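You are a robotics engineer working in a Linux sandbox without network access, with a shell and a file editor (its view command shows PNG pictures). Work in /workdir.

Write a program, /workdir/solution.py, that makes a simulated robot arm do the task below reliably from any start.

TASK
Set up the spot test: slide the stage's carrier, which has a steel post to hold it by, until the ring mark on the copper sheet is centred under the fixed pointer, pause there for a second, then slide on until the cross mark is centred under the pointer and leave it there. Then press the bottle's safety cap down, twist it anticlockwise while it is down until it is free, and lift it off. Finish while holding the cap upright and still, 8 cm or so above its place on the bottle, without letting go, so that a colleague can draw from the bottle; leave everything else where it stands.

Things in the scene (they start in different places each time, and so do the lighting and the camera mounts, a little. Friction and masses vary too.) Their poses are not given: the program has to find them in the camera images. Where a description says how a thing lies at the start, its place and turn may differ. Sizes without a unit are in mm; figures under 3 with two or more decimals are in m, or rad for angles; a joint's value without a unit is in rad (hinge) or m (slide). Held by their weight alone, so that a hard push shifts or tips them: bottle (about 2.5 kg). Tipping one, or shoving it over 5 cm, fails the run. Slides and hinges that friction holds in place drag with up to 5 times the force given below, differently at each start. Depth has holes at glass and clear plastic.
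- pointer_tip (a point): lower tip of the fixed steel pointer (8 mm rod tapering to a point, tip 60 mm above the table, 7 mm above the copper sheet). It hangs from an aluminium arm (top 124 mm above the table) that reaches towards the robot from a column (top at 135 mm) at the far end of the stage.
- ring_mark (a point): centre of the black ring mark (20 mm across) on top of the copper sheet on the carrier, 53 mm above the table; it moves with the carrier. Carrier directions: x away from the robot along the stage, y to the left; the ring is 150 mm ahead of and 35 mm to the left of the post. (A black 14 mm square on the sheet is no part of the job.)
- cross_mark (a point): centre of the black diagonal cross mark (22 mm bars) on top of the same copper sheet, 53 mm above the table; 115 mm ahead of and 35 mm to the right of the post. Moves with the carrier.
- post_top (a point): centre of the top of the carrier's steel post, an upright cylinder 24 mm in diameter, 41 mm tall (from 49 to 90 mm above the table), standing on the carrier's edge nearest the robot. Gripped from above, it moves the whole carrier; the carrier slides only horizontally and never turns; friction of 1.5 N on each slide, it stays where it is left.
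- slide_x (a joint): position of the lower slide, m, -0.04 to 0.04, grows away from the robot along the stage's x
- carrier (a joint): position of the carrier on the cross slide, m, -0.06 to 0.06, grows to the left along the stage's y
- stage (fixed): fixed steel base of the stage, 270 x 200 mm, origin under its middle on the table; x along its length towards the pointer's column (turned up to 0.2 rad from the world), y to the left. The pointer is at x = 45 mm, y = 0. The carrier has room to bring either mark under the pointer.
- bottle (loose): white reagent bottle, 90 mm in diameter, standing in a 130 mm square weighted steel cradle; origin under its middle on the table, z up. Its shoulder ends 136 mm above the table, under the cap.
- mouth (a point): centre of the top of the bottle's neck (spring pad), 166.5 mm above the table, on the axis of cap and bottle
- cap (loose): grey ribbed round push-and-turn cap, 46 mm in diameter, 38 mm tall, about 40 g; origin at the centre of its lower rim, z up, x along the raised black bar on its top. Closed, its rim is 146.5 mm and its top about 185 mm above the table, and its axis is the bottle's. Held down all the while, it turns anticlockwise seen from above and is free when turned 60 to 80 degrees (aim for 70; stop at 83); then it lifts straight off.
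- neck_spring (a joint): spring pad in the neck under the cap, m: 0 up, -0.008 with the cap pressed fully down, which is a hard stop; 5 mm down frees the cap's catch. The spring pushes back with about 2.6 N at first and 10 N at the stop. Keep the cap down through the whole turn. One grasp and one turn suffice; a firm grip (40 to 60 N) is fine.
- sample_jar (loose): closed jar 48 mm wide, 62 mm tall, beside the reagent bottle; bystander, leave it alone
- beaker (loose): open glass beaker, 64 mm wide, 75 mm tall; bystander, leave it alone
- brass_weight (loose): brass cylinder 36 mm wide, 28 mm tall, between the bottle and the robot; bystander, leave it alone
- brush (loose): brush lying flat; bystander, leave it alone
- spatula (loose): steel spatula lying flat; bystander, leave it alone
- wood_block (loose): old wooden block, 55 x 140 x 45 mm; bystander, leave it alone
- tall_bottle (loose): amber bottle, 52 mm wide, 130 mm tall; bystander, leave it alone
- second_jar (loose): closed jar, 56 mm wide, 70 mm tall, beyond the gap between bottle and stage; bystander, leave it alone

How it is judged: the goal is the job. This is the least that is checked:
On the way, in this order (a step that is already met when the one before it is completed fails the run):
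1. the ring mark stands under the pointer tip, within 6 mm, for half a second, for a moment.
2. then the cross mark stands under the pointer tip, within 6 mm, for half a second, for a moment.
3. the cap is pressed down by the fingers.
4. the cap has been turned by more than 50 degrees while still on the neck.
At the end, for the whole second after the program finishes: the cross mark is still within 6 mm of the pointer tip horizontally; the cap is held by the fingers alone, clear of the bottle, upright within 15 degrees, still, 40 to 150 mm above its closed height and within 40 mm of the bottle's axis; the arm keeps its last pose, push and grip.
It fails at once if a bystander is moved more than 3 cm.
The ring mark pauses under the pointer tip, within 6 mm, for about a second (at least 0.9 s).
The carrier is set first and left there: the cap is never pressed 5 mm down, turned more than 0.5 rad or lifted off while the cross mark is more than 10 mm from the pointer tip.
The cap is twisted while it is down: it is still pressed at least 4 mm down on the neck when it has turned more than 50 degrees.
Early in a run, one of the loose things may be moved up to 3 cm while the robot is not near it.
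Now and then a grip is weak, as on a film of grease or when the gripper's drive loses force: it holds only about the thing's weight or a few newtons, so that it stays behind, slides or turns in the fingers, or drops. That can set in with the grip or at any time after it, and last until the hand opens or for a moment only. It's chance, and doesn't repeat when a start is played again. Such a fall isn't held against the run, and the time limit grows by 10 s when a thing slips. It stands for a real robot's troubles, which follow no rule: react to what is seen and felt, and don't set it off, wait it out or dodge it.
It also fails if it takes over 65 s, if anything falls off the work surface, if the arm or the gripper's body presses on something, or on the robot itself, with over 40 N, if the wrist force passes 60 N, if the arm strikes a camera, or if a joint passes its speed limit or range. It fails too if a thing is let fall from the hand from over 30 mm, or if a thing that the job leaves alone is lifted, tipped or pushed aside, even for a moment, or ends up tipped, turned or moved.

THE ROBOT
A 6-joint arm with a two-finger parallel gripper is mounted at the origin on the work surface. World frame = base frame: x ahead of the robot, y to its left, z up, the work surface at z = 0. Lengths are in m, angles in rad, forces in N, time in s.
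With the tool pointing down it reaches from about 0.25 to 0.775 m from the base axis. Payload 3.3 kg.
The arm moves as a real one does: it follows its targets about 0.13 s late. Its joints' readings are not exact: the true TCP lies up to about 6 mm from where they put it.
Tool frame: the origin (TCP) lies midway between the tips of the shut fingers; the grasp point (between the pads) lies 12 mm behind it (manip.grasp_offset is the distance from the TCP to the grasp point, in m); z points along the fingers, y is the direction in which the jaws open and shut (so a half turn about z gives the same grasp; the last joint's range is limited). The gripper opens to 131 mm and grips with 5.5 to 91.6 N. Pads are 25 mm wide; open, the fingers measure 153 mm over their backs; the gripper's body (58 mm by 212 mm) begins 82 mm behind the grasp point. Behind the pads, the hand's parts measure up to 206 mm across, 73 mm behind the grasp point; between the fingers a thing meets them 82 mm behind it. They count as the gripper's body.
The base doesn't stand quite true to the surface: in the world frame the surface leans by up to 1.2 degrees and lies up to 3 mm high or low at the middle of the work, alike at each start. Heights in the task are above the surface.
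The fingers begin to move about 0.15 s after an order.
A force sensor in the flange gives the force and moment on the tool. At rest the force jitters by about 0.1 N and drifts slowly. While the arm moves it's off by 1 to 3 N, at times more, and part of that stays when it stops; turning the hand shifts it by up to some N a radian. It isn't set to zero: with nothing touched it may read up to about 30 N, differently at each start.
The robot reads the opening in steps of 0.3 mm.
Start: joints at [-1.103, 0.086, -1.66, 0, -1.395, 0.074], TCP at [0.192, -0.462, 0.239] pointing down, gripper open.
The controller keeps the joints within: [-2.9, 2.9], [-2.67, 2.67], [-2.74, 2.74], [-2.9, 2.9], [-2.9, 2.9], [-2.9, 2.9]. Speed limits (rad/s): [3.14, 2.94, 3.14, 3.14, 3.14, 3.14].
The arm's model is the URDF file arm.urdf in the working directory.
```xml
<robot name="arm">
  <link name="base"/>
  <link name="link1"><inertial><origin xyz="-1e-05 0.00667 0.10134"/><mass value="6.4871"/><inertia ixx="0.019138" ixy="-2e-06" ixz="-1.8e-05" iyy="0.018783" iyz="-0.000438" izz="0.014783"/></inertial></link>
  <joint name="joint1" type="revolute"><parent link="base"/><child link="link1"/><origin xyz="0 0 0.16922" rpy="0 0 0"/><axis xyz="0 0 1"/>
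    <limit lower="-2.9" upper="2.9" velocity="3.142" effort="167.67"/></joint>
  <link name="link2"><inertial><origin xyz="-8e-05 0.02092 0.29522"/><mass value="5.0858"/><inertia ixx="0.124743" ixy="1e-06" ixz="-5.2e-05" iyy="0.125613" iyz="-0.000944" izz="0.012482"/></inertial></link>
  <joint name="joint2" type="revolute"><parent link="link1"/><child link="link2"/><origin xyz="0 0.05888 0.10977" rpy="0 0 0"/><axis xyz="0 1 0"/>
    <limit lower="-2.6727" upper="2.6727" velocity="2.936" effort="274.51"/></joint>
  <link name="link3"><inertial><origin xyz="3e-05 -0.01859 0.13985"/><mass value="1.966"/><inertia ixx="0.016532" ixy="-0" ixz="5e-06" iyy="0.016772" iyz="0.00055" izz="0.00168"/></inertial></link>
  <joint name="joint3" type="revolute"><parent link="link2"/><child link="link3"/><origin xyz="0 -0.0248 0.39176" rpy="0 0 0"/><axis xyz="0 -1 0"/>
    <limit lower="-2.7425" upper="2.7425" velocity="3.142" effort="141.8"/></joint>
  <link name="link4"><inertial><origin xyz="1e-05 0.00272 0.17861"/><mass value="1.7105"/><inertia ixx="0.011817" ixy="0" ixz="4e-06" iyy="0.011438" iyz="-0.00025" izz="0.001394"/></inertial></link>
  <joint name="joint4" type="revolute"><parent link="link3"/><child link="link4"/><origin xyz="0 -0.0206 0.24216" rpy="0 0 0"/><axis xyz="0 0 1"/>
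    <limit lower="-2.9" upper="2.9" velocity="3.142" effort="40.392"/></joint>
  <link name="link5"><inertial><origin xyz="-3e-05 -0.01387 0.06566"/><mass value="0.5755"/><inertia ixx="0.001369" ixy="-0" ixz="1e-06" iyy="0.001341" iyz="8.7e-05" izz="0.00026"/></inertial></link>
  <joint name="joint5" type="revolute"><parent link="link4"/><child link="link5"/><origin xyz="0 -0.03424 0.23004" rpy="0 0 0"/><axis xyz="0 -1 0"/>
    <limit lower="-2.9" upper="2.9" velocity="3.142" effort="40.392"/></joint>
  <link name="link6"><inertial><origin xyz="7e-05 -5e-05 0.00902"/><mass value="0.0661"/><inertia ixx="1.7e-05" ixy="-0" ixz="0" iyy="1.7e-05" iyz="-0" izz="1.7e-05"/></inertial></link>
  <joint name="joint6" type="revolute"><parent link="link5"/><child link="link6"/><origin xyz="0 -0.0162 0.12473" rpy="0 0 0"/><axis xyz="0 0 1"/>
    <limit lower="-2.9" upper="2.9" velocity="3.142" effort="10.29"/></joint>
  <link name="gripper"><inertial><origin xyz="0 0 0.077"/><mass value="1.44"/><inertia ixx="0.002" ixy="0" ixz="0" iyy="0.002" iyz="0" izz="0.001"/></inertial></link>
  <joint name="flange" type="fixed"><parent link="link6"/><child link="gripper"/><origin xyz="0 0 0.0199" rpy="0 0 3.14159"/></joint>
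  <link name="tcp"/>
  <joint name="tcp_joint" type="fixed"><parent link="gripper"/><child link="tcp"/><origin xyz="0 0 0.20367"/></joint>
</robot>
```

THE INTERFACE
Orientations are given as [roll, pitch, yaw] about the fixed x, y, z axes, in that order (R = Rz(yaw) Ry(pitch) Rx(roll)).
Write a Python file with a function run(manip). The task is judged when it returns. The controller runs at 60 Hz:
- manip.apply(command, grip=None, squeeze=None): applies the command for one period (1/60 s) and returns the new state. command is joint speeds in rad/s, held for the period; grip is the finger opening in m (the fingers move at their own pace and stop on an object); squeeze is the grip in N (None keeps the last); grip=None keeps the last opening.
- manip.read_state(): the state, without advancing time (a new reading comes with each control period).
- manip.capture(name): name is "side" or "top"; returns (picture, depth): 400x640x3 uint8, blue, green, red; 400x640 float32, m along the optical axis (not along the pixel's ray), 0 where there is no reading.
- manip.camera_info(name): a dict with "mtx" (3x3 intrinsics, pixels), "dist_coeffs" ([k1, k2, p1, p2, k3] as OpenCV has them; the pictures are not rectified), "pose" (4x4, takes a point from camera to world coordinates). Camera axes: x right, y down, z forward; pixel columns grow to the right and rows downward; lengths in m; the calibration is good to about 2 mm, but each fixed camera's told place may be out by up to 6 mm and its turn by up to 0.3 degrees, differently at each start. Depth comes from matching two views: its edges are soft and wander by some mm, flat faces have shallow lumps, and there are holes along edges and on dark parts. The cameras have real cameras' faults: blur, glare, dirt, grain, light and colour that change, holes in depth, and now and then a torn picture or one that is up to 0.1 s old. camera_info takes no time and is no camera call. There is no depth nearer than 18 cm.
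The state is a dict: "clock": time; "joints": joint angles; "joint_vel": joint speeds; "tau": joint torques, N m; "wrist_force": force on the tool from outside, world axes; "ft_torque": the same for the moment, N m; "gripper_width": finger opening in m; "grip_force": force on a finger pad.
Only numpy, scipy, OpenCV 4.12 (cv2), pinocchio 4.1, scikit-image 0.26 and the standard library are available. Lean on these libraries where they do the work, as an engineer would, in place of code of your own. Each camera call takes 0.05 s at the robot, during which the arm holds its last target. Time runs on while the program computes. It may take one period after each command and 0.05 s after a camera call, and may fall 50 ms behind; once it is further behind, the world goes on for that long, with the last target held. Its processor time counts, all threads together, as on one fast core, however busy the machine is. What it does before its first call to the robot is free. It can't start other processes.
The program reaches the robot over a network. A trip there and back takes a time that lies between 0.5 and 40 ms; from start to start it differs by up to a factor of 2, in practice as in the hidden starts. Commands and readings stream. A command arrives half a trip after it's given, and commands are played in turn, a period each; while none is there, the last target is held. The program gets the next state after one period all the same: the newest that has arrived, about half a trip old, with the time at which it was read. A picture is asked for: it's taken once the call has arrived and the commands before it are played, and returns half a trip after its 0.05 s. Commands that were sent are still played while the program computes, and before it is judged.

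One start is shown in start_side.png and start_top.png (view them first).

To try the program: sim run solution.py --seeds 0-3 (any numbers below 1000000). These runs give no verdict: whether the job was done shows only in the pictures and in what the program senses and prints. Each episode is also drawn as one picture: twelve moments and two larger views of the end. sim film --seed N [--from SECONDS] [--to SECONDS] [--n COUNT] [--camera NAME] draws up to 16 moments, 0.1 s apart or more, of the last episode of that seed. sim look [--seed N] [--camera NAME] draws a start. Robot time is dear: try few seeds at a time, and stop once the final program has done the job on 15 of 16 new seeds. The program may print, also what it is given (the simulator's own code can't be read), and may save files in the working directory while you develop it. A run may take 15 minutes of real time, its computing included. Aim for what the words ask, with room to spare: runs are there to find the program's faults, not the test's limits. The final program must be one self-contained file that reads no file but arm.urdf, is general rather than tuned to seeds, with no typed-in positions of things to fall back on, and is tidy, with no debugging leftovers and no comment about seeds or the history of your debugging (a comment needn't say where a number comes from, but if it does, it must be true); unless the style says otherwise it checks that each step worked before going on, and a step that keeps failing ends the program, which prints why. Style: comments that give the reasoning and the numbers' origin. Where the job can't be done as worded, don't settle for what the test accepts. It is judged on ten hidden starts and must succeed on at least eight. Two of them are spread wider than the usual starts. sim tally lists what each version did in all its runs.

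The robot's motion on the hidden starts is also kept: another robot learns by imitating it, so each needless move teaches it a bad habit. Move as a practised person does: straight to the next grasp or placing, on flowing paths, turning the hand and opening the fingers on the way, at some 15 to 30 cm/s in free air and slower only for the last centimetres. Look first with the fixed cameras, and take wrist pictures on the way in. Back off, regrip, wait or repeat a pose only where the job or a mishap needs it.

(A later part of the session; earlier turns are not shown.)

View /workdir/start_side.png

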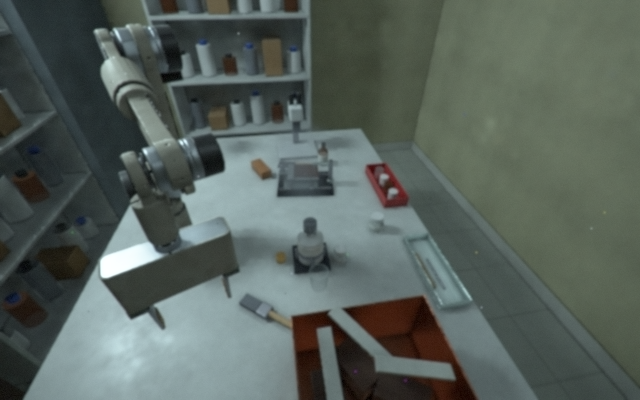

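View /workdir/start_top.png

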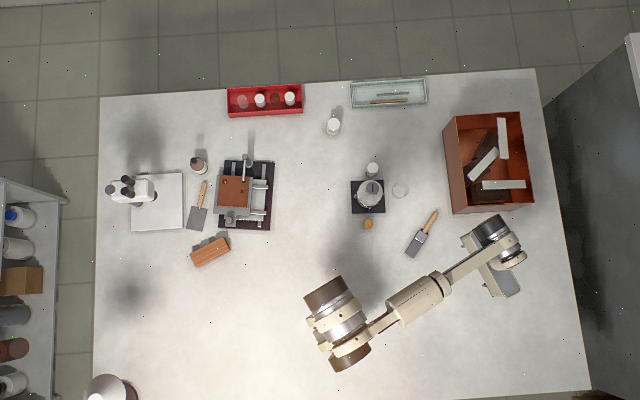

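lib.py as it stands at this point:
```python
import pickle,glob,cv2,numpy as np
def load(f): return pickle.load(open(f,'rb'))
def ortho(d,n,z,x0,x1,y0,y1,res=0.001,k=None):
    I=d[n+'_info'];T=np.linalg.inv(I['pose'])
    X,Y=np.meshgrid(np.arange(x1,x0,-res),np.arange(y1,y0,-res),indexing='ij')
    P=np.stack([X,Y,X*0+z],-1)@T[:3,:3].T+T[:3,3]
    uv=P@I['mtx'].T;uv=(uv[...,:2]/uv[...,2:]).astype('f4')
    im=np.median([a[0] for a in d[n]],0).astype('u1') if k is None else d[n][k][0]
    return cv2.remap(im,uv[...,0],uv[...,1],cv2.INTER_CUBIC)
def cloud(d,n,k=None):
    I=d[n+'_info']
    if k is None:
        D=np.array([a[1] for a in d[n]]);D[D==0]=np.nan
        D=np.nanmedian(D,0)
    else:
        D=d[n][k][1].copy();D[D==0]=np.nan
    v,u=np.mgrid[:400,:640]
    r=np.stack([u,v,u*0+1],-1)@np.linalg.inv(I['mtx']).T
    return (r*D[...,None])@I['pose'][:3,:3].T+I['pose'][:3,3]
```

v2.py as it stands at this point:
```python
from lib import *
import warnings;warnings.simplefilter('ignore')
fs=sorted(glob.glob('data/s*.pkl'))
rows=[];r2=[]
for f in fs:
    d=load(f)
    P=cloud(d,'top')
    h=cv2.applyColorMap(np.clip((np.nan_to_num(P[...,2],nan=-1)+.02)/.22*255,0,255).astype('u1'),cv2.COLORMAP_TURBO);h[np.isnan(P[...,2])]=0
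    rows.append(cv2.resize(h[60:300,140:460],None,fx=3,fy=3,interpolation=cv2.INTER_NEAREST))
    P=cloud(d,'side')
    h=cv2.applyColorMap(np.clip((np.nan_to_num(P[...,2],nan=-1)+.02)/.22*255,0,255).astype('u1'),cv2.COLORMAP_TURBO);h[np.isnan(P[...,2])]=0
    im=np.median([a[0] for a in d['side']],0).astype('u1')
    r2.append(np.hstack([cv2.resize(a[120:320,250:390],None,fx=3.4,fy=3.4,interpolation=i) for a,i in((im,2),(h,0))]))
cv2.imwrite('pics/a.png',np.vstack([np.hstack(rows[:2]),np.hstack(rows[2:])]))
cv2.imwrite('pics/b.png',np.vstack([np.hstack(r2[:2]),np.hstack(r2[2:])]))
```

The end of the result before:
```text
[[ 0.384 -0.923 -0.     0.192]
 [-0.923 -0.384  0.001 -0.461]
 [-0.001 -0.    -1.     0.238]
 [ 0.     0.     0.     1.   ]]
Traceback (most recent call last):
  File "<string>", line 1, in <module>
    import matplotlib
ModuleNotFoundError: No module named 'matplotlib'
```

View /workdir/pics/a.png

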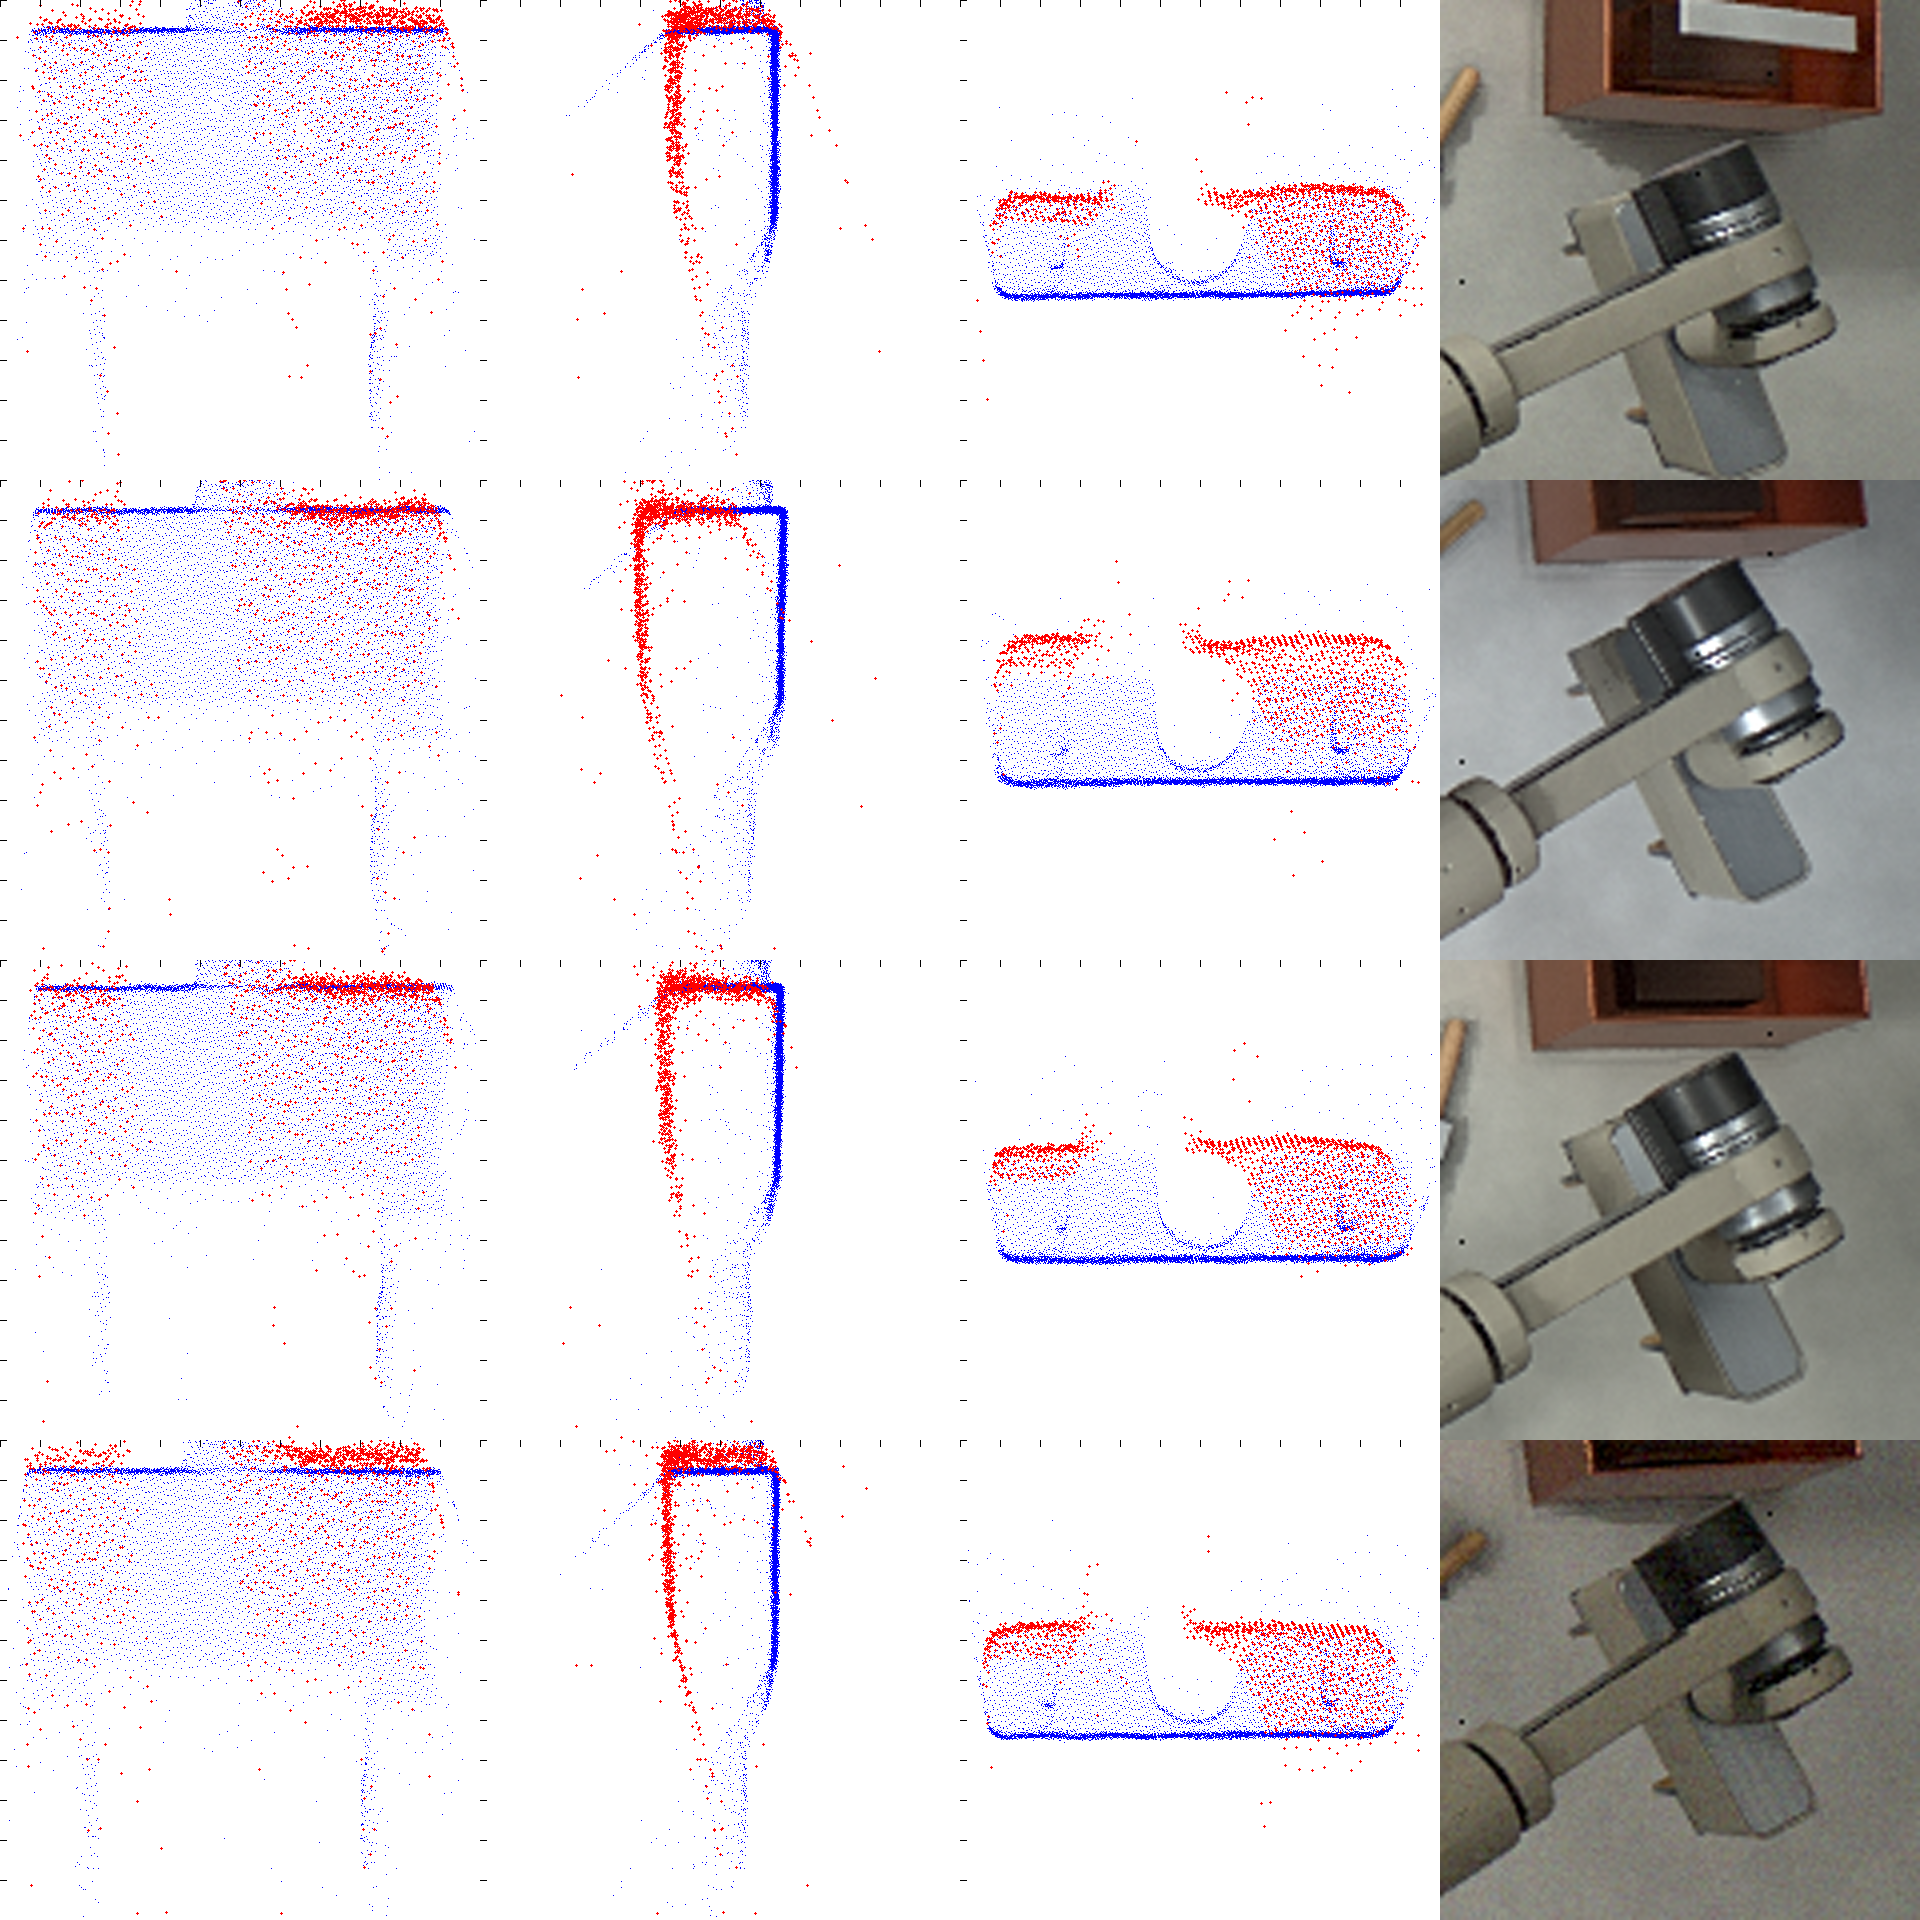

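```bash
cd /workdir; cat > see.py <<'E'
import cv2
import numpy as np
import pinocchio as pin
from scipy import ndimage, optimize
from scipy.spatial.transform import Rotation

cv2.setNumThreads(1)

# Carrier frame: origin under the post. Stage frame: origin under the middle of the base.
RING = np.array([0.150, 0.035])
CROSS = np.array([0.115, -0.035])
POINTER = np.array([0.045, 0.0])
SHEET_Z, POST_Z, ARM_Z = 0.053, 0.090, 0.124
BASE_HALF = np.array([0.135, 0.100])
CAP_R, CAP_RIM_Z, CAP_TOP_Z = 0.023, 0.1465, 0.185
SQUARE = np.array([0.152, -0.038])
SHEET_MID, SHEET_HALF = np.array([0.115, 0.0]), np.array([0.060, 0.058])
PLATE_MID, PLATE_HALF = np.array([0.100, 0.0]), np.array([0.075, 0.070])
BASE_Z = 0.012
COLUMN_X = 0.125
BODY_HALF, BODY_TOP = np.array([0.029, 0.106]), -0.2037


class Failure(Exception):
    pass


def rot2(a):
    return np.array([[np.cos(a), -np.sin(a)], [np.sin(a), np.cos(a)]])


def lift(xy, z):
    xy = np.asarray(xy, float)
    return np.concatenate([xy, np.broadcast_to(z, xy.shape[:-1])[..., None]], -1)


def grid(lo, hi, step):
    return np.stack(np.meshgrid(np.arange(lo[0], hi[0], step), np.arange(lo[1], hi[1], step), indexing="ij"), -1)


def in_box(xy, mid, half):
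    return (np.abs(xy - mid) < half).all(-1)


class View:
    def __init__(self, info, shots, frame=np.eye(4)):
        self.K = np.asarray(info["mtx"], float)
        self.pose = np.linalg.inv(frame) @ info["pose"]
        self.colour = np.median([s[0] for s in shots], 0).astype(np.float32)
        depth = np.sort([s[1] for s in shots], 0)
        n = (depth > 0).sum(0)
        mid = [np.take_along_axis(depth, (len(shots) - 1 - k)[None], 0)[0] for k in (n // 2, np.maximum(n - 1, 0) // 2)]
        depth = np.where(n > 0, (mid[0] + mid[1]) / 2, np.nan)
        v, u = np.indices(depth.shape)
        rays = np.stack([u, v, np.ones_like(u)], -1) @ (self.pose[:3, :3] @ np.linalg.inv(self.K)).T
        self.points = rays * depth[..., None] + self.pose[:3, 3]
        self.height = np.nan_to_num(self.points[..., 2], nan=-1.0).astype(np.float32)
        self.grey = self.colour.mean(-1)
        self.red = (self.colour[..., 2] - self.colour[..., 0]) / (self.colour.sum(-1) + 30)

    def pixel(self, p):
        c = (p - self.pose[:3, 3]) @ self.pose[:3, :3] @ self.K.T
        return (c[..., :2] / c[..., 2:]).astype(np.float32)

    def sample(self, image, p, how=cv2.INTER_LINEAR):
        uv = self.pixel(p)
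        flat = uv.reshape(-1, uv.shape[-2], 2)
        return cv2.remap(image, flat, None, how, borderMode=cv2.BORDER_REPLICATE).reshape(uv.shape[:-1] + image.shape[2:])


def fit_table(view):
    p = view.points[::3, ::3].reshape(-1, 3)
    p = p[in_box(p[:, :2], (0.5, 0.0), (0.35, 0.6)) & (np.abs(p[:, 2]) < 0.03)]
    a = lift(p[:, :2], 1.0)
    keep = np.ones(len(p), bool)
    for band in (0.015, 0.008, 0.005, 0.005, 0.005):
        c = np.linalg.lstsq(a[keep], p[keep, 2], rcond=None)[0]
        keep = np.abs(a @ c - p[:, 2]) < band
    frame = np.eye(4)
    frame[:3, :3] = Rotation.from_rotvec([c[1], -c[0], 0]).as_matrix()
    frame[2, 3] = c[2]
    return frame


def box_edges(mid, half, step=0.005, corner=0.008):
    pts, normals = [], []
    for axis in (0, 1):
        run = half[1 - axis] - corner
        for sign in (-1, 1):
            n = np.eye(2)[axis] * sign
            along = np.linspace(-run, run, int(2 * run / step))[:, None] * np.eye(2)[1 - axis]
            pts.append(mid + n * half + along)
            normals.append(np.tile(n, (len(along), 1)))
    return np.concatenate(pts), np.concatenate(normals)


def edge_offsets(view, image, pts, normals, reach):
    """Where the image rises fastest along each normal, and how fast."""
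    s = np.arange(-reach - 0.003, reach + 0.0031, 0.0005)
    profile = view.sample(image, pts[:, None] + s[:, None] * lift(normals, 0.0)[:, None], cv2.INTER_CUBIC)
    slope = ndimage.gaussian_filter1d(profile, 3, axis=1, order=1, mode="nearest")[:, 6:-6]
    k = slope.argmax(1)
    return s[6:-6][k], np.where((k > 0) & (k < slope.shape[1] - 1), slope.max(1), 0.0)


def fit_outline(view, image, pts, normals, z, pose, usable, turn=True):
    pose = np.array(pose, float)
    for reach in (0.010, 0.006, 0.005):
        r, n = pts @ rot2(pose[2]).T, normals @ rot2(pose[2]).T
        p = lift(r + pose[:2], z(r + pose[:2], n))
        offset, slope = edge_offsets(view, image, p, n, reach)
        ok = usable(p, n)
        if ok.sum() < 10:
            return pose, 0.0
        ok &= slope > max(0.25 * np.percentile(slope[ok], 75), 0.0)
        a = np.c_[n, turn * (r[:, 0] * n[:, 1] - r[:, 1] * n[:, 0]), np.ones(len(n))][ok]
        a = np.vstack([a, np.diag([0.1, 0.1, 0.01, 1.0])])
        b = np.r_[offset[ok], np.zeros(4)]
        fit = optimize.least_squares(lambda x: a @ x - b, np.zeros(4), lambda x: a, loss="cauchy", f_scale=0.001)
        pose += fit.x[:3]
    global DBG
    DBG=(fit.x[3], p[ok]+lift(n[ok]*offset[ok,None],0), n[ok], -fit.fun[:-4]+fit.x[3])
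    return pose, (np.abs(fit.fun[:-4]) < 0.0015).sum() / len(pts)


def find_carrier(view, lo, hi, yaws):
    step = 0.004
    cells = grid(np.array(lo) - 0.2, np.array(hi) + 0.2, step)
    h = view.sample(view.height, lift(cells, SHEET_Z), cv2.INTER_NEAREST)
    level = np.abs(h - 0.051) < 0.011
    red = view.sample(view.red, lift(cells, SHEET_Z))
    copper = level * np.clip((red - np.median(red)) / 0.1, 0, 1)
    high = view.sample(view.height, lift(cells, POST_Z), cv2.INTER_NEAREST)
    layers = np.dstack([level, copper, np.abs(high - 0.085) < 0.02]).astype(np.float32)
    around = grid((-0.128, -0.128), (0.129, 0.129), step)
    best = (-np.inf,)
    for yaw in yaws:
        c = around @ rot2(yaw) + PLATE_MID
        plate, sheet = in_box(c, PLATE_MID, PLATE_HALF), in_box(c, SHEET_MID, SHEET_HALF)
        rim = in_box(c, PLATE_MID, PLATE_HALF + 0.016) & ~plate
        bare = in_box(c, PLATE_MID, PLATE_HALF + 0.008) & ~sheet
        post = np.linalg.norm(c, axis=-1) < 0.012
        kernel = np.dstack([plate - 1.0 * rim, sheet - 1.0 * bare, 6.0 * post]).astype(np.float32)
        score = cv2.matchTemplate(layers, kernel / kernel.clip(0).sum(), cv2.TM_CCORR)
        i, j = np.unravel_index(score.argmax(), score.shape)
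        if score[i, j] > best[0]:
            best = (score[i, j], cells[i + 32, j + 32] - rot2(yaw) @ PLATE_MID, yaw)
    return np.r_[best[1], best[2]], best[0]


def fit_sheet(view, pose, turn=True):
    pts, normals = box_edges(SHEET_MID, SHEET_HALF, 0.004)
    tall = cv2.dilate(view.height, np.ones((3, 3)))
    return fit_outline(view, -view.red, pts, normals, lambda p, n: SHEET_Z, pose,
                       lambda p, n: view.sample(tall, p, cv2.INTER_NEAREST) < 0.075, turn)


def find_stage(view, carrier):
    step = 0.002
    R = rot2(carrier[2])
    cells = grid((0.03 - 0.15, -0.08 - 0.12), (0.16 + 0.15, 0.08 + 0.12), step)
    world = cells @ R.T + carrier[:2]
    arm = np.clip((view.sample(view.height, lift(world, ARM_Z)) - 0.07) / 0.03, 0, 1)
    dark = view.sample(view.grey, lift(world, BASE_Z))
    dark = np.clip(1 - dark / np.percentile(dark, 85), 0, 0.5) * 2
    low = view.sample(view.height, lift(world, BASE_Z), cv2.INTER_NEAREST) < 0.025
    c = grid((-0.15, -0.12), (0.151, 0.121), step)
    beam = in_box(c, ((POINTER[0] + COLUMN_X) / 2, 0), ((COLUMN_X - POINTER[0]) / 2 + 0.006, 0.006))
    beside = in_box(c, (0.08, 0), (0.068, 0.025)) & ~beam
    inner = in_box(c, 0, BASE_HALF) & ~in_box(c, 0, BASE_HALF - 0.01)
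    outer = in_box(c, 0, BASE_HALF + 0.01) & ~in_box(c, 0, BASE_HALF)
    kernel = np.dstack([beam / beam.sum() - beside / beside.sum(), inner / inner.sum() - outer / outer.sum()])
    layers = np.dstack([arm, np.where(low, dark, 0.5)])
    score = cv2.matchTemplate(layers.astype(np.float32), kernel.astype(np.float32), cv2.TM_CCORR)
    i, j = np.unravel_index(score.argmax(), score.shape)
    return np.r_[world[i + 75, j + 60], carrier[2]], score[i, j]


def fit_base(view, pose):
    pts, normals = box_edges(np.zeros(2), BASE_HALF)
    tall = cv2.dilate(view.height, np.ones((3, 3)))
    def z(p, n):
        return np.where(((view.pose[:2, 3] - p) * n).sum(1) > 0, 0.0, BASE_Z)
    return fit_outline(view, view.grey, pts, normals, z, pose,
                       lambda p, n: view.sample(tall, p, cv2.INTER_NEAREST) < 0.03)
E
cat > t1.py <<'E'
from lib import load,glob
import see,time,sys
from see import *
out=[]
for f in sorted(glob.glob('data/s*.pkl')):
    d=load(f)
    for sl in (slice(0,3),slice(3,6),slice(0,6)):
        t=time.time()
        F=fit_table(View(d['top_info'],d['top'][:1]));v=View(d['top_info'],d['top'][sl],F);t1=time.time()
        c0,s=find_carrier(v,(.3,-.3),(.65,.5),np.arange(-1,1.01,.08));t2=time.time()
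        c,q=fit_sheet(v,c0);D1=see.DBG
        b0,sb=find_stage(v,c);b,qb=fit_base(v,b0);D2=see.DBG
        print(f,c0.round(3),round(s,2),c.round(4),round(q,2),round(D1[0],4),'|',b0.round(3),round(sb,2),b.round(4),round(qb,2),round(D2[0],4),(rot2(-b[2])@(c-b)[:2]).round(4),np.round([t1-t,t2-t1,time.time()-t2],2))
    for D,p in((D1,c),(D2,b)):
        n=D[2]@rot2(p[2]);print([round(float(np.median(D[3][n@e>.9]))*1000,1) for e in((1,0),(-1,0),(0,1),(0,-1))])
    row=[]
    for z,p,lo,hi in((SHEET_Z,c,(-.04,-.125),(.21,.125)),(POST_Z,c,(-.04,-.125),(.21,.125)),(ARM_Z,b,(-.05,-.125),(.2,.125))):
        g=grid(lo,hi,.0005)[:500,:500][::-1,::-1]
        im=v.sample(v.colour,lift(g@rot2(p[2]).T+p[:2],z),cv2.INTER_CUBIC).clip(0,255).astype('u1').copy()
        px=lambda x:(int(round((g[0,0,1]-x[1])*2000)),int(round((g[0,0,0]-x[0])*2000)))
        for x in([RING,CROSS,SQUARE] if z==SHEET_Z else [(0,0)] if z==POST_Z else [POINTER,(COLUMN_X,0)]): cv2.drawMarker(im,px(x),(0,255,0),0,8)
        if z==POST_Z: cv2.circle(im,px((0,0)),24,(0,255,0))
        row.append(im)
    out.append(np.hstack(row))
cv2.imwrite('pics/a.png',np.vstack(out))
E
python3 t1.py
```

View /workdir/pics/a.png

```text
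data/s0_67853.pkl [0.376 0.22  0.04 ] 0.89 [ 0.3782  0.2256 -0.0019] 0.87 0.0002 | [ 0.496  0.213 -0.002] 0.92 [ 0.4961  0.2127 -0.0044] 0.87 0.0001 [-0.1179  0.0124] [0.1  0.14 0.02]
data/s0_67853.pkl [0.376 0.22  0.04 ] 0.88 [ 0.3782  0.2256 -0.0021] 0.86 0.0002 | [ 0.496  0.213 -0.002] 0.95 [ 0.496   0.2127 -0.0046] 0.86 0.0001 [-0.1179  0.0123] [0.08 0.14 0.02]
data/s0_67853.pkl [0.376 0.22  0.04 ] 0.9 [ 0.3781  0.2257 -0.0024] 0.88 0.0002 | [ 0.496  0.213 -0.002] 0.97 [ 0.496   0.2127 -0.0046] 0.86 0.0001 [-0.118   0.0124] [0.1  0.14 0.02]
[1.5, 1.0, -0.5, -0.3]
[-0.0, 0.0, -0.0, 0.5]
data/s1_68293.pkl [0.426 0.121 0.36 ] 0.89 [0.4266 0.1241 0.3406] 0.77 -0.0006 | [0.526 0.149 0.341] 1.03 [0.5282 0.1476 0.3425] 0.93 -0.0006 [-0.1036  0.0119] [0.09 0.14 0.02]
data/s1_68293.pkl [0.426 0.121 0.36 ] 0.88 [0.4266 0.1242 0.3392] 0.77 -0.0006 | [0.526 0.149 0.339] 1.11 [0.5282 0.1477 0.3425] 0.93 -0.0006 [-0.1036  0.012 ] [0.07 0.14 0.02]
data/s1_68293.pkl [0.426 0.121 0.36 ] 0.89 [0.4267 0.124  0.3411] 0.77 -0.0005 | [0.526 0.149 0.341] 1.12 [0.5282 0.1477 0.3424] 0.93 -0.0006 [-0.1036  0.0118] [0.1  0.14 0.02]
[2.5, -0.0, -1.0, -1.0]
[-1.0, -1.0, -0.5, -0.5]
data/s2_68459.pkl [ 0.51   0.335 -0.36 ] 0.84 [ 0.5132  0.3367 -0.3811] 0.8 -0.0007 | [ 0.558  0.267 -0.381] 1.11 [ 0.5589  0.2662 -0.3781] 0.63 -0.0 [-0.0685  0.0487] [0.07 0.14 0.02]
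data/s2_68459.pkl [ 0.51   0.335 -0.36 ] 0.83 [ 0.5132  0.3367 -0.3812] 0.78 -0.0007 | [ 0.558  0.267 -0.381] 1.09 [ 0.5589  0.2661 -0.3782] 0.63 -0.0 [-0.0685  0.0487] [0.07 0.14 0.02]
data/s2_68459.pkl [ 0.51   0.335 -0.36 ] 0.84 [ 0.5132  0.3366 -0.3807] 0.78 -0.0007 | [ 0.559  0.267 -0.381] 1.13 [ 0.5589  0.2661 -0.3782] 0.63 -0.0 [-0.0685  0.0486] [0.1  0.14 0.02]
[2.4, -0.4, -1.0, -1.0]
[0.0, -0.0, 0.0, 0.0]
data/s3_68567.pkl [ 0.521  0.174 -0.52 ] 0.82 [ 0.5239  0.1771 -0.5369] 0.8 -0.0004 | [ 0.577  0.106 -0.537] 0.97 [ 0.5777  0.1052 -0.5352] 0.76 -0.0008 [-0.083   0.0344] [0.07 0.14 0.02]
data/s3_68567.pkl [ 0.521  0.174 -0.52 ] 0.84 [ 0.5238  0.1775 -0.5397] 0.78 -0.0006 | [ 0.577  0.106 -0.54 ] 1.0 [ 0.5777  0.1052 -0.5357] 0.76 -0.0009 [-0.0832  0.0347] [0.07 0.14 0.02]
data/s3_68567.pkl [ 0.521  0.174 -0.52 ] 0.84 [ 0.5237  0.1772 -0.537 ] 0.78 -0.0005 | [ 0.576  0.104 -0.537] 1.0 [ 0.5777  0.1052 -0.5352] 0.76 -0.0009 [-0.0831  0.0344] [0.11 0.14 0.02]
[2.4, 0.1, -1.0, -1.0]
[-1.0, -1.0, -1.0, -1.0]
```

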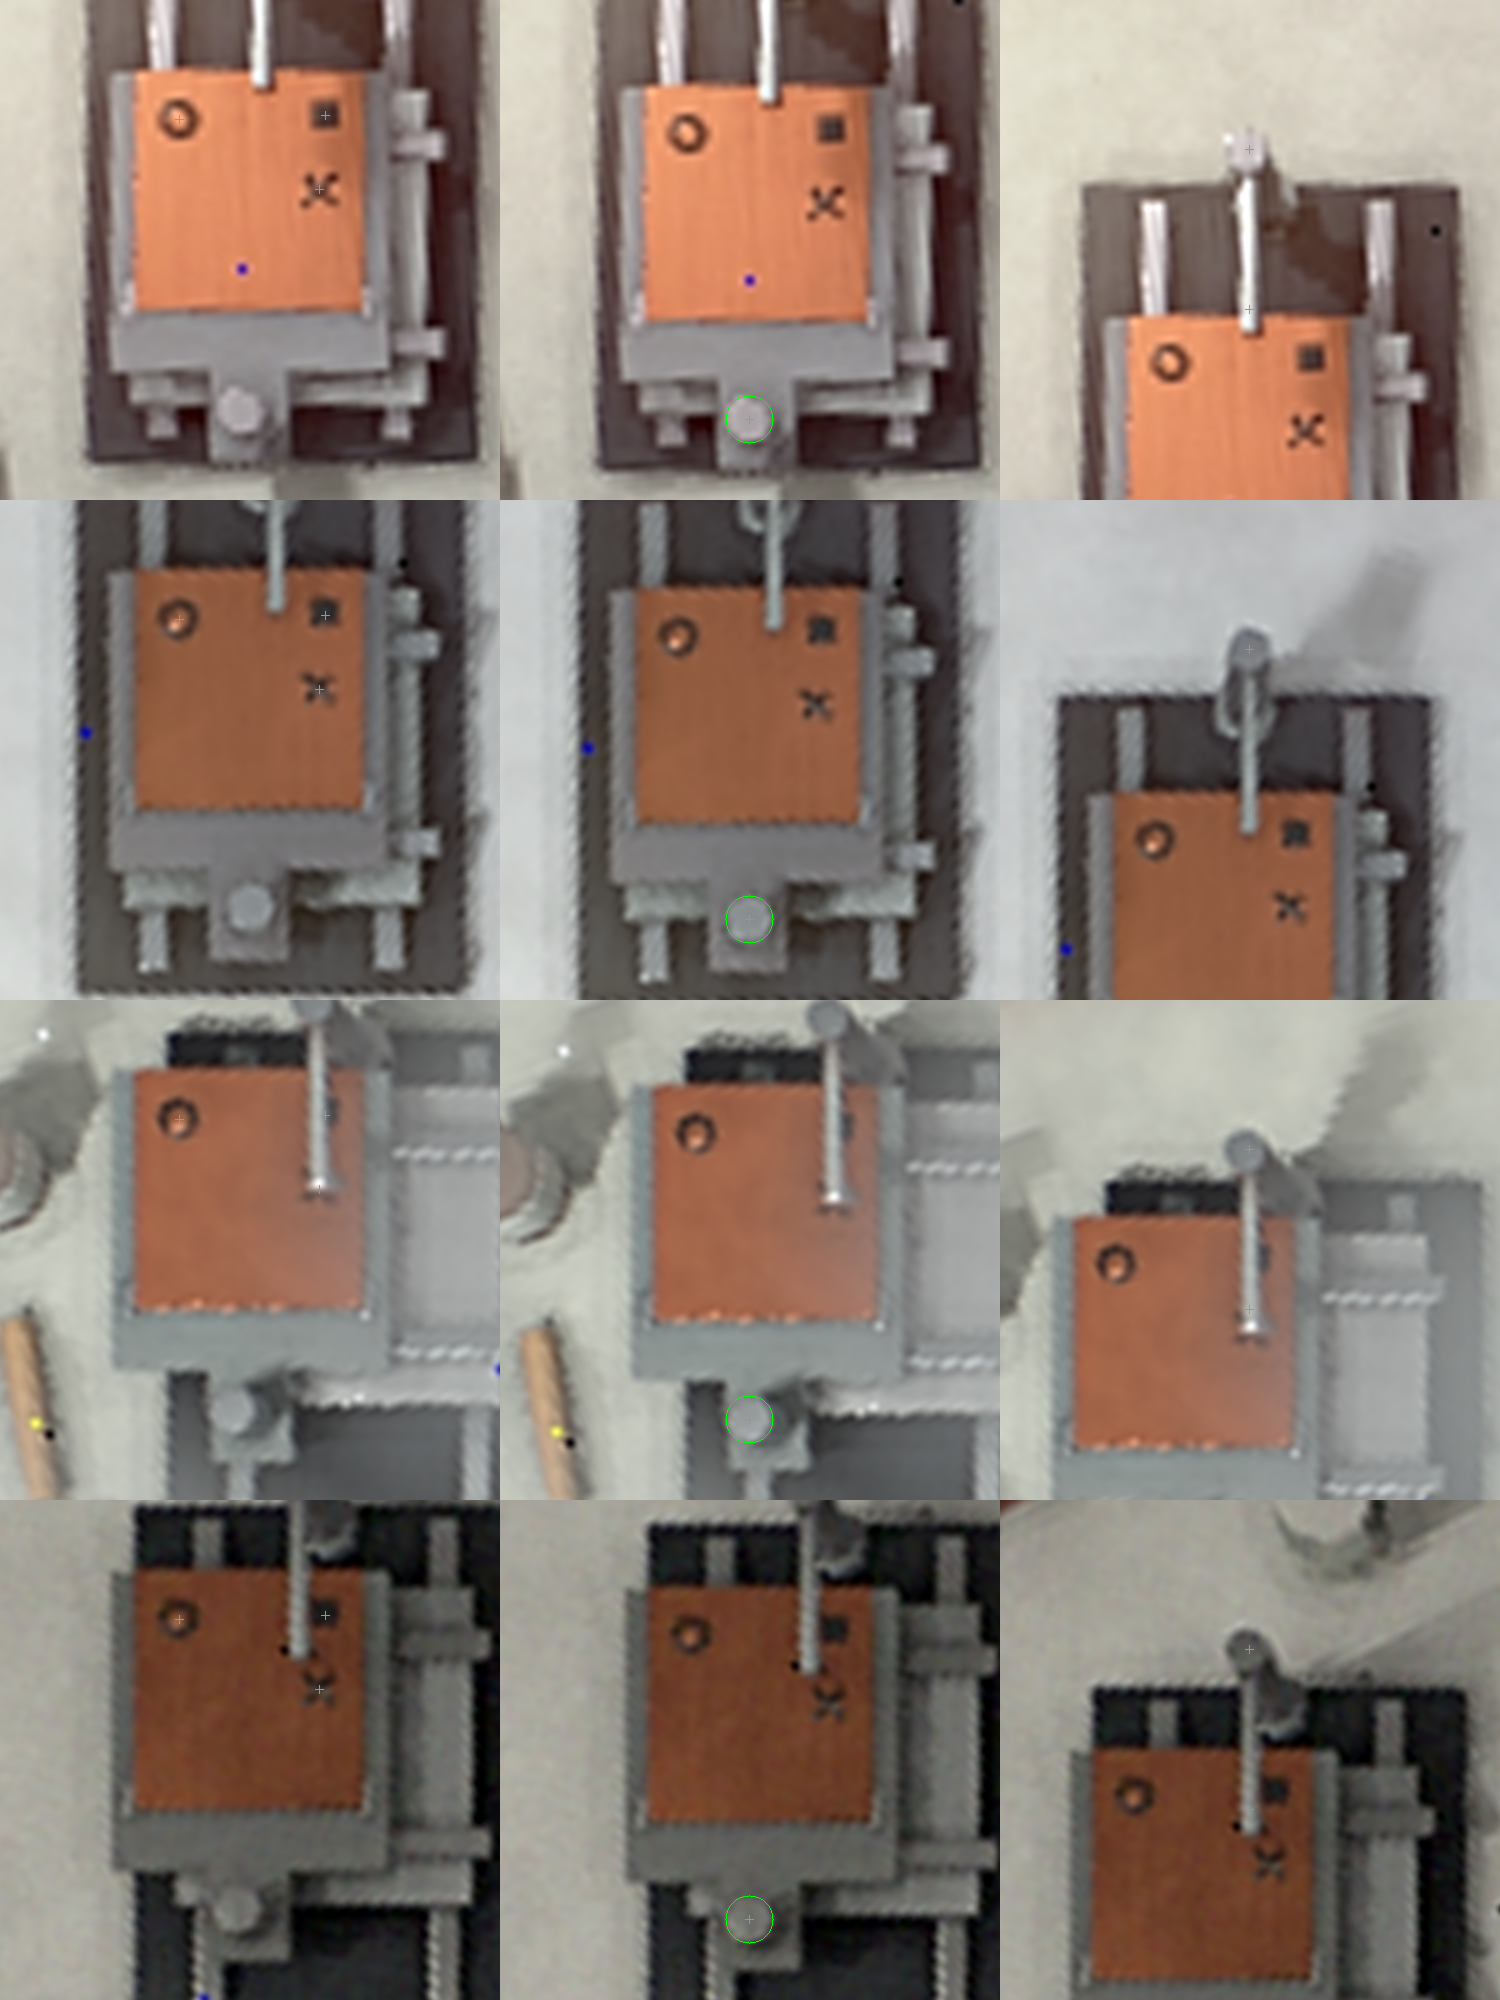

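```bash
cd /workdir; sed -i 's/^SHEET_MID, SHEET_HALF.*/SHEET_MID, SHEET_HALF = np.array([0.1155, 0.0]), np.array([0.061, 0.057])/; s/^COLUMN_X.*/COLUMN_X = 0.122/' see.py
python3 - <<'E'
s=open('see.py').read()
s=s.replace('''    slope = ndimage.gaussian_filter1d(profile, 3, axis=1, order=1, mode="nearest")[:, 6:-6]
''','''    slope = ndimage.gaussian_filter1d(profile, 3, axis=1, order=1, mode="nearest")[:, 6:-6]
    if slope.ndim == 3:
        slope = np.linalg.norm(slope, axis=2)
''')
s+='''

def find_cap(view, lo, hi):
    step = 0.002
    cells = grid(np.array(lo) - 0.08, np.array(hi) + 0.08, step)
    h = view.sample(view.height, lift(cells, CAP_TOP_Z), cv2.INTER_NEAREST)
    layers = np.dstack([np.abs(h - 0.183) < 0.016, (h > 0.09) & (h < 0.165), (h < 0.09)]).astype(np.float32)
    r = np.linalg.norm(grid((-0.08, -0.08), (0.081, 0.081), step), axis=-1)
    top, near, far = r < CAP_R, (r > CAP_R) & (r < 0.036), r > 0.07
    kernel = np.dstack([top / top.sum() - near / near.sum(), 0.5 * near / near.sum(), 0.5 * far / far.sum()])
    score = cv2.matchTemplate(layers, kernel.astype(np.float32), cv2.TM_CCORR)
    i, j = np.unravel_index(score.argmax(), score.shape)
    return cells[i + 40, j + 40], score[i, j]


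def fit_cap(view, xy):
    a = np.linspace(0, 2 * np.pi, 48, endpoint=False)
    normals = np.c_[np.cos(a), np.sin(a)]
    def z(p, n):
        return np.where(((view.pose[:2, 3] - p) * n).sum(1) > 0, CAP_RIM_Z, CAP_TOP_Z)
    pose, q = fit_outline(view, view.grey, CAP_R * normals, normals, z, np.r_[xy, 0],
                          lambda p, n: np.ones(len(p), bool), turn=False)
    return pose[:2], q


def find_hand(view, tool):
    """Shift from where the joints put the hand to where the camera sees it."""
    R, top = tool[:3, :3], tool[:3, 3] + BODY_TOP * tool[:3, 2]
    up = np.nan_to_num((view.points - top) @ -R[:, 2], nan=0.1).astype(np.float32)
    cells = grid(-BODY_HALF - 0.035, BODY_HALF + 0.0351, 0.001)
    h = view.sample(up, top + cells @ R[:, :2].T, cv2.INTER_NEAREST)
    level = np.median(h[(np.abs(h) < 0.015) & in_box(cells, 0, BODY_HALF - 0.01)])
    layer = np.where(h > level + 0.015, 0, np.where(h > level - 0.025, 1, -1)).astype(np.float32)
    top = top - level * R[:, 2]
    c = grid(-BODY_HALF - 0.01, BODY_HALF + 0.0101, 0.001)
    score = cv2.matchTemplate(layer, np.where(in_box(c, 0, BODY_HALF), 1, -1).astype(np.float32), cv2.TM_CCORR)
    shift = (np.array(np.unravel_index(score.argmax(), score.shape)) - 25) * 0.001
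    coarse = shift.copy()
    pts, normals = box_edges(np.zeros(2), BODY_HALF, 0.003, 0.012)
    tall = cv2.dilate(up, np.ones((3, 3)))
    for reach in (0.008, 0.005, 0.005):
        p, n = top + (pts + shift) @ R[:, :2].T, normals @ R[:, :2].T
        offset, slope = edge_offsets(view, view.colour, p, n, reach)
        ok = (view.sample(tall, p, cv2.INTER_NEAREST) < level + 0.015) & (slope > 0)
        a = np.vstack([normals[ok], 0.1 * np.eye(2)])
        b = np.r_[offset[ok], 0, 0]
        fit = optimize.least_squares(lambda x: a @ x - b, np.zeros(2), lambda x: a, loss="cauchy", f_scale=0.001)
        shift += fit.x
    global DBG
    DBG = (coarse, shift, level, top, pts[ok] + shift - fit.x + normals[ok] * offset[ok, None], normals[ok], -fit.fun[:-2])
    return R @ np.r_[shift, -level]
'''
s=s.replace("s[:, None] * lift(normals, 0.0)[:, None]","s[:, None] * normals[:, None]").replace("edge_offsets(view, image, p, n, reach)\n        ok = usable","edge_offsets(view, image, p, lift(n, 0.0), reach)\n        ok = usable")
open('see.py','w').write(s)
E
cat > t2.py <<'E'
from lib import load,glob
import see,time,sys
from see import *
m=pin.buildModelFromUrdf('arm.urdf');dd=m.createData();fid=m.getFrameId('tcp')
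def fk(q): pin.framesForwardKinematics(m,dd,q);return dd.oMf[fid].homogeneous.copy()
def handpic(v,T):
    o=find_hand(v,T);D=see.DBG
    print('hand',o.round(4),D[0].round(4),D[1].round(4),[(int((D[5]@e>.9).sum()),round(float(np.median(D[6][D[5]@e>.9]))*1000,1)) for e in((1,0),(-1,0),(0,1),(0,-1))])
    g=grid((-.125,-.125),(.125,.125),.0005)[:500,:500]
    im=v.sample(v.colour,D[3]+g@T[:3,:2].T,cv2.INTER_CUBIC).clip(0,255).astype('u1').copy()
    for p in D[4]: cv2.circle(im,(int(250+p[1]*2000),int(250+p[0]*2000)),1,(0,255,0),-1)
    return im
if __name__=='__main__':
  out=[]
  for f in sorted(glob.glob('data/s*.pkl')):
    d=load(f)
    F=fit_table(View(d['top_info'],d['top'][:1]));v=View(d['top_info'],d['top'][:3],F)
    t=time.time();c0,s=find_cap(v,(.3,-.5),(.8,.3));c,q=fit_cap(v,c0);print(c0.round(4),round(s,2),c.round(4),q,see.DBG[0],time.time()-t)
    g=grid((-.125,-.125),(.125,.125),.0005)[:500,:500][::-1,::-1]
    im=v.sample(v.colour,lift(g*.5+c,CAP_TOP_Z),cv2.INTER_CUBIC).clip(0,255).astype('u1').copy()
    cv2.circle(im,(249,249),92,(0,255,0))
    T=np.linalg.inv(F)@fk(d['state']['joints'])
    out.append(np.vstack([im,handpic(v,T)]))
  cv2.imwrite('pics/a.png',np.hstack(out))
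E
python3 t2.py
```

View /workdir/pics/a.png

```text
[ 0.638 -0.282] 1.63 [ 0.6406 -0.2849] 0.6458333333333334 -0.00041989376318749244 0.030034780502319336
hand [-0.0005 -0.0071  0.0078] [0.001 0.   ] [0.0062 0.0032] [(3, -2.1), (42, 0.1), (3, -0.1), (1, -0.9)]
[ 0.504 -0.138] 1.75 [ 0.509  -0.1393] 0.8125 -0.00038727836076593613 0.028837919235229492
hand [-0.0037  0.0098  0.0003] [-0.018  0.003] [-0.0105 -0.0003] [(0, nan), (42, -0.1), (0, nan), (2, 0.0)]
[ 0.474 -0.114] 1.76 [ 0.477  -0.1157] 0.9166666666666666 -0.0003857311616633809 0.027658462524414062
hand [-0.0016 -0.0042  0.0033] [-0.006  0.   ] [0.0032 0.0031] [(7, -3.3), (37, -0.2), (0, nan), (1, 0.0)]
[ 0.416 -0.212] 1.78 [ 0.4195 -0.2147] 0.8333333333333334 -0.0005573078358659968 0.026946544647216797
hand [ 0.0073 -0.0018  0.0084] [-0.002 -0.009] [ 0.0043 -0.0061] [(0, nan), (40, 0.0), (3, -0.2), (0, nan)]
numpy/_core/fromnumeric.py:3860: RuntimeWarning: Mean of empty slice.
  return _methods._mean(a, axis=axis, dtype=dtype,
numpy/_core/_methods.py:144: RuntimeWarning: invalid value encountered in scalar divide
  ret = ret.dtype.type(ret / rcount)
```

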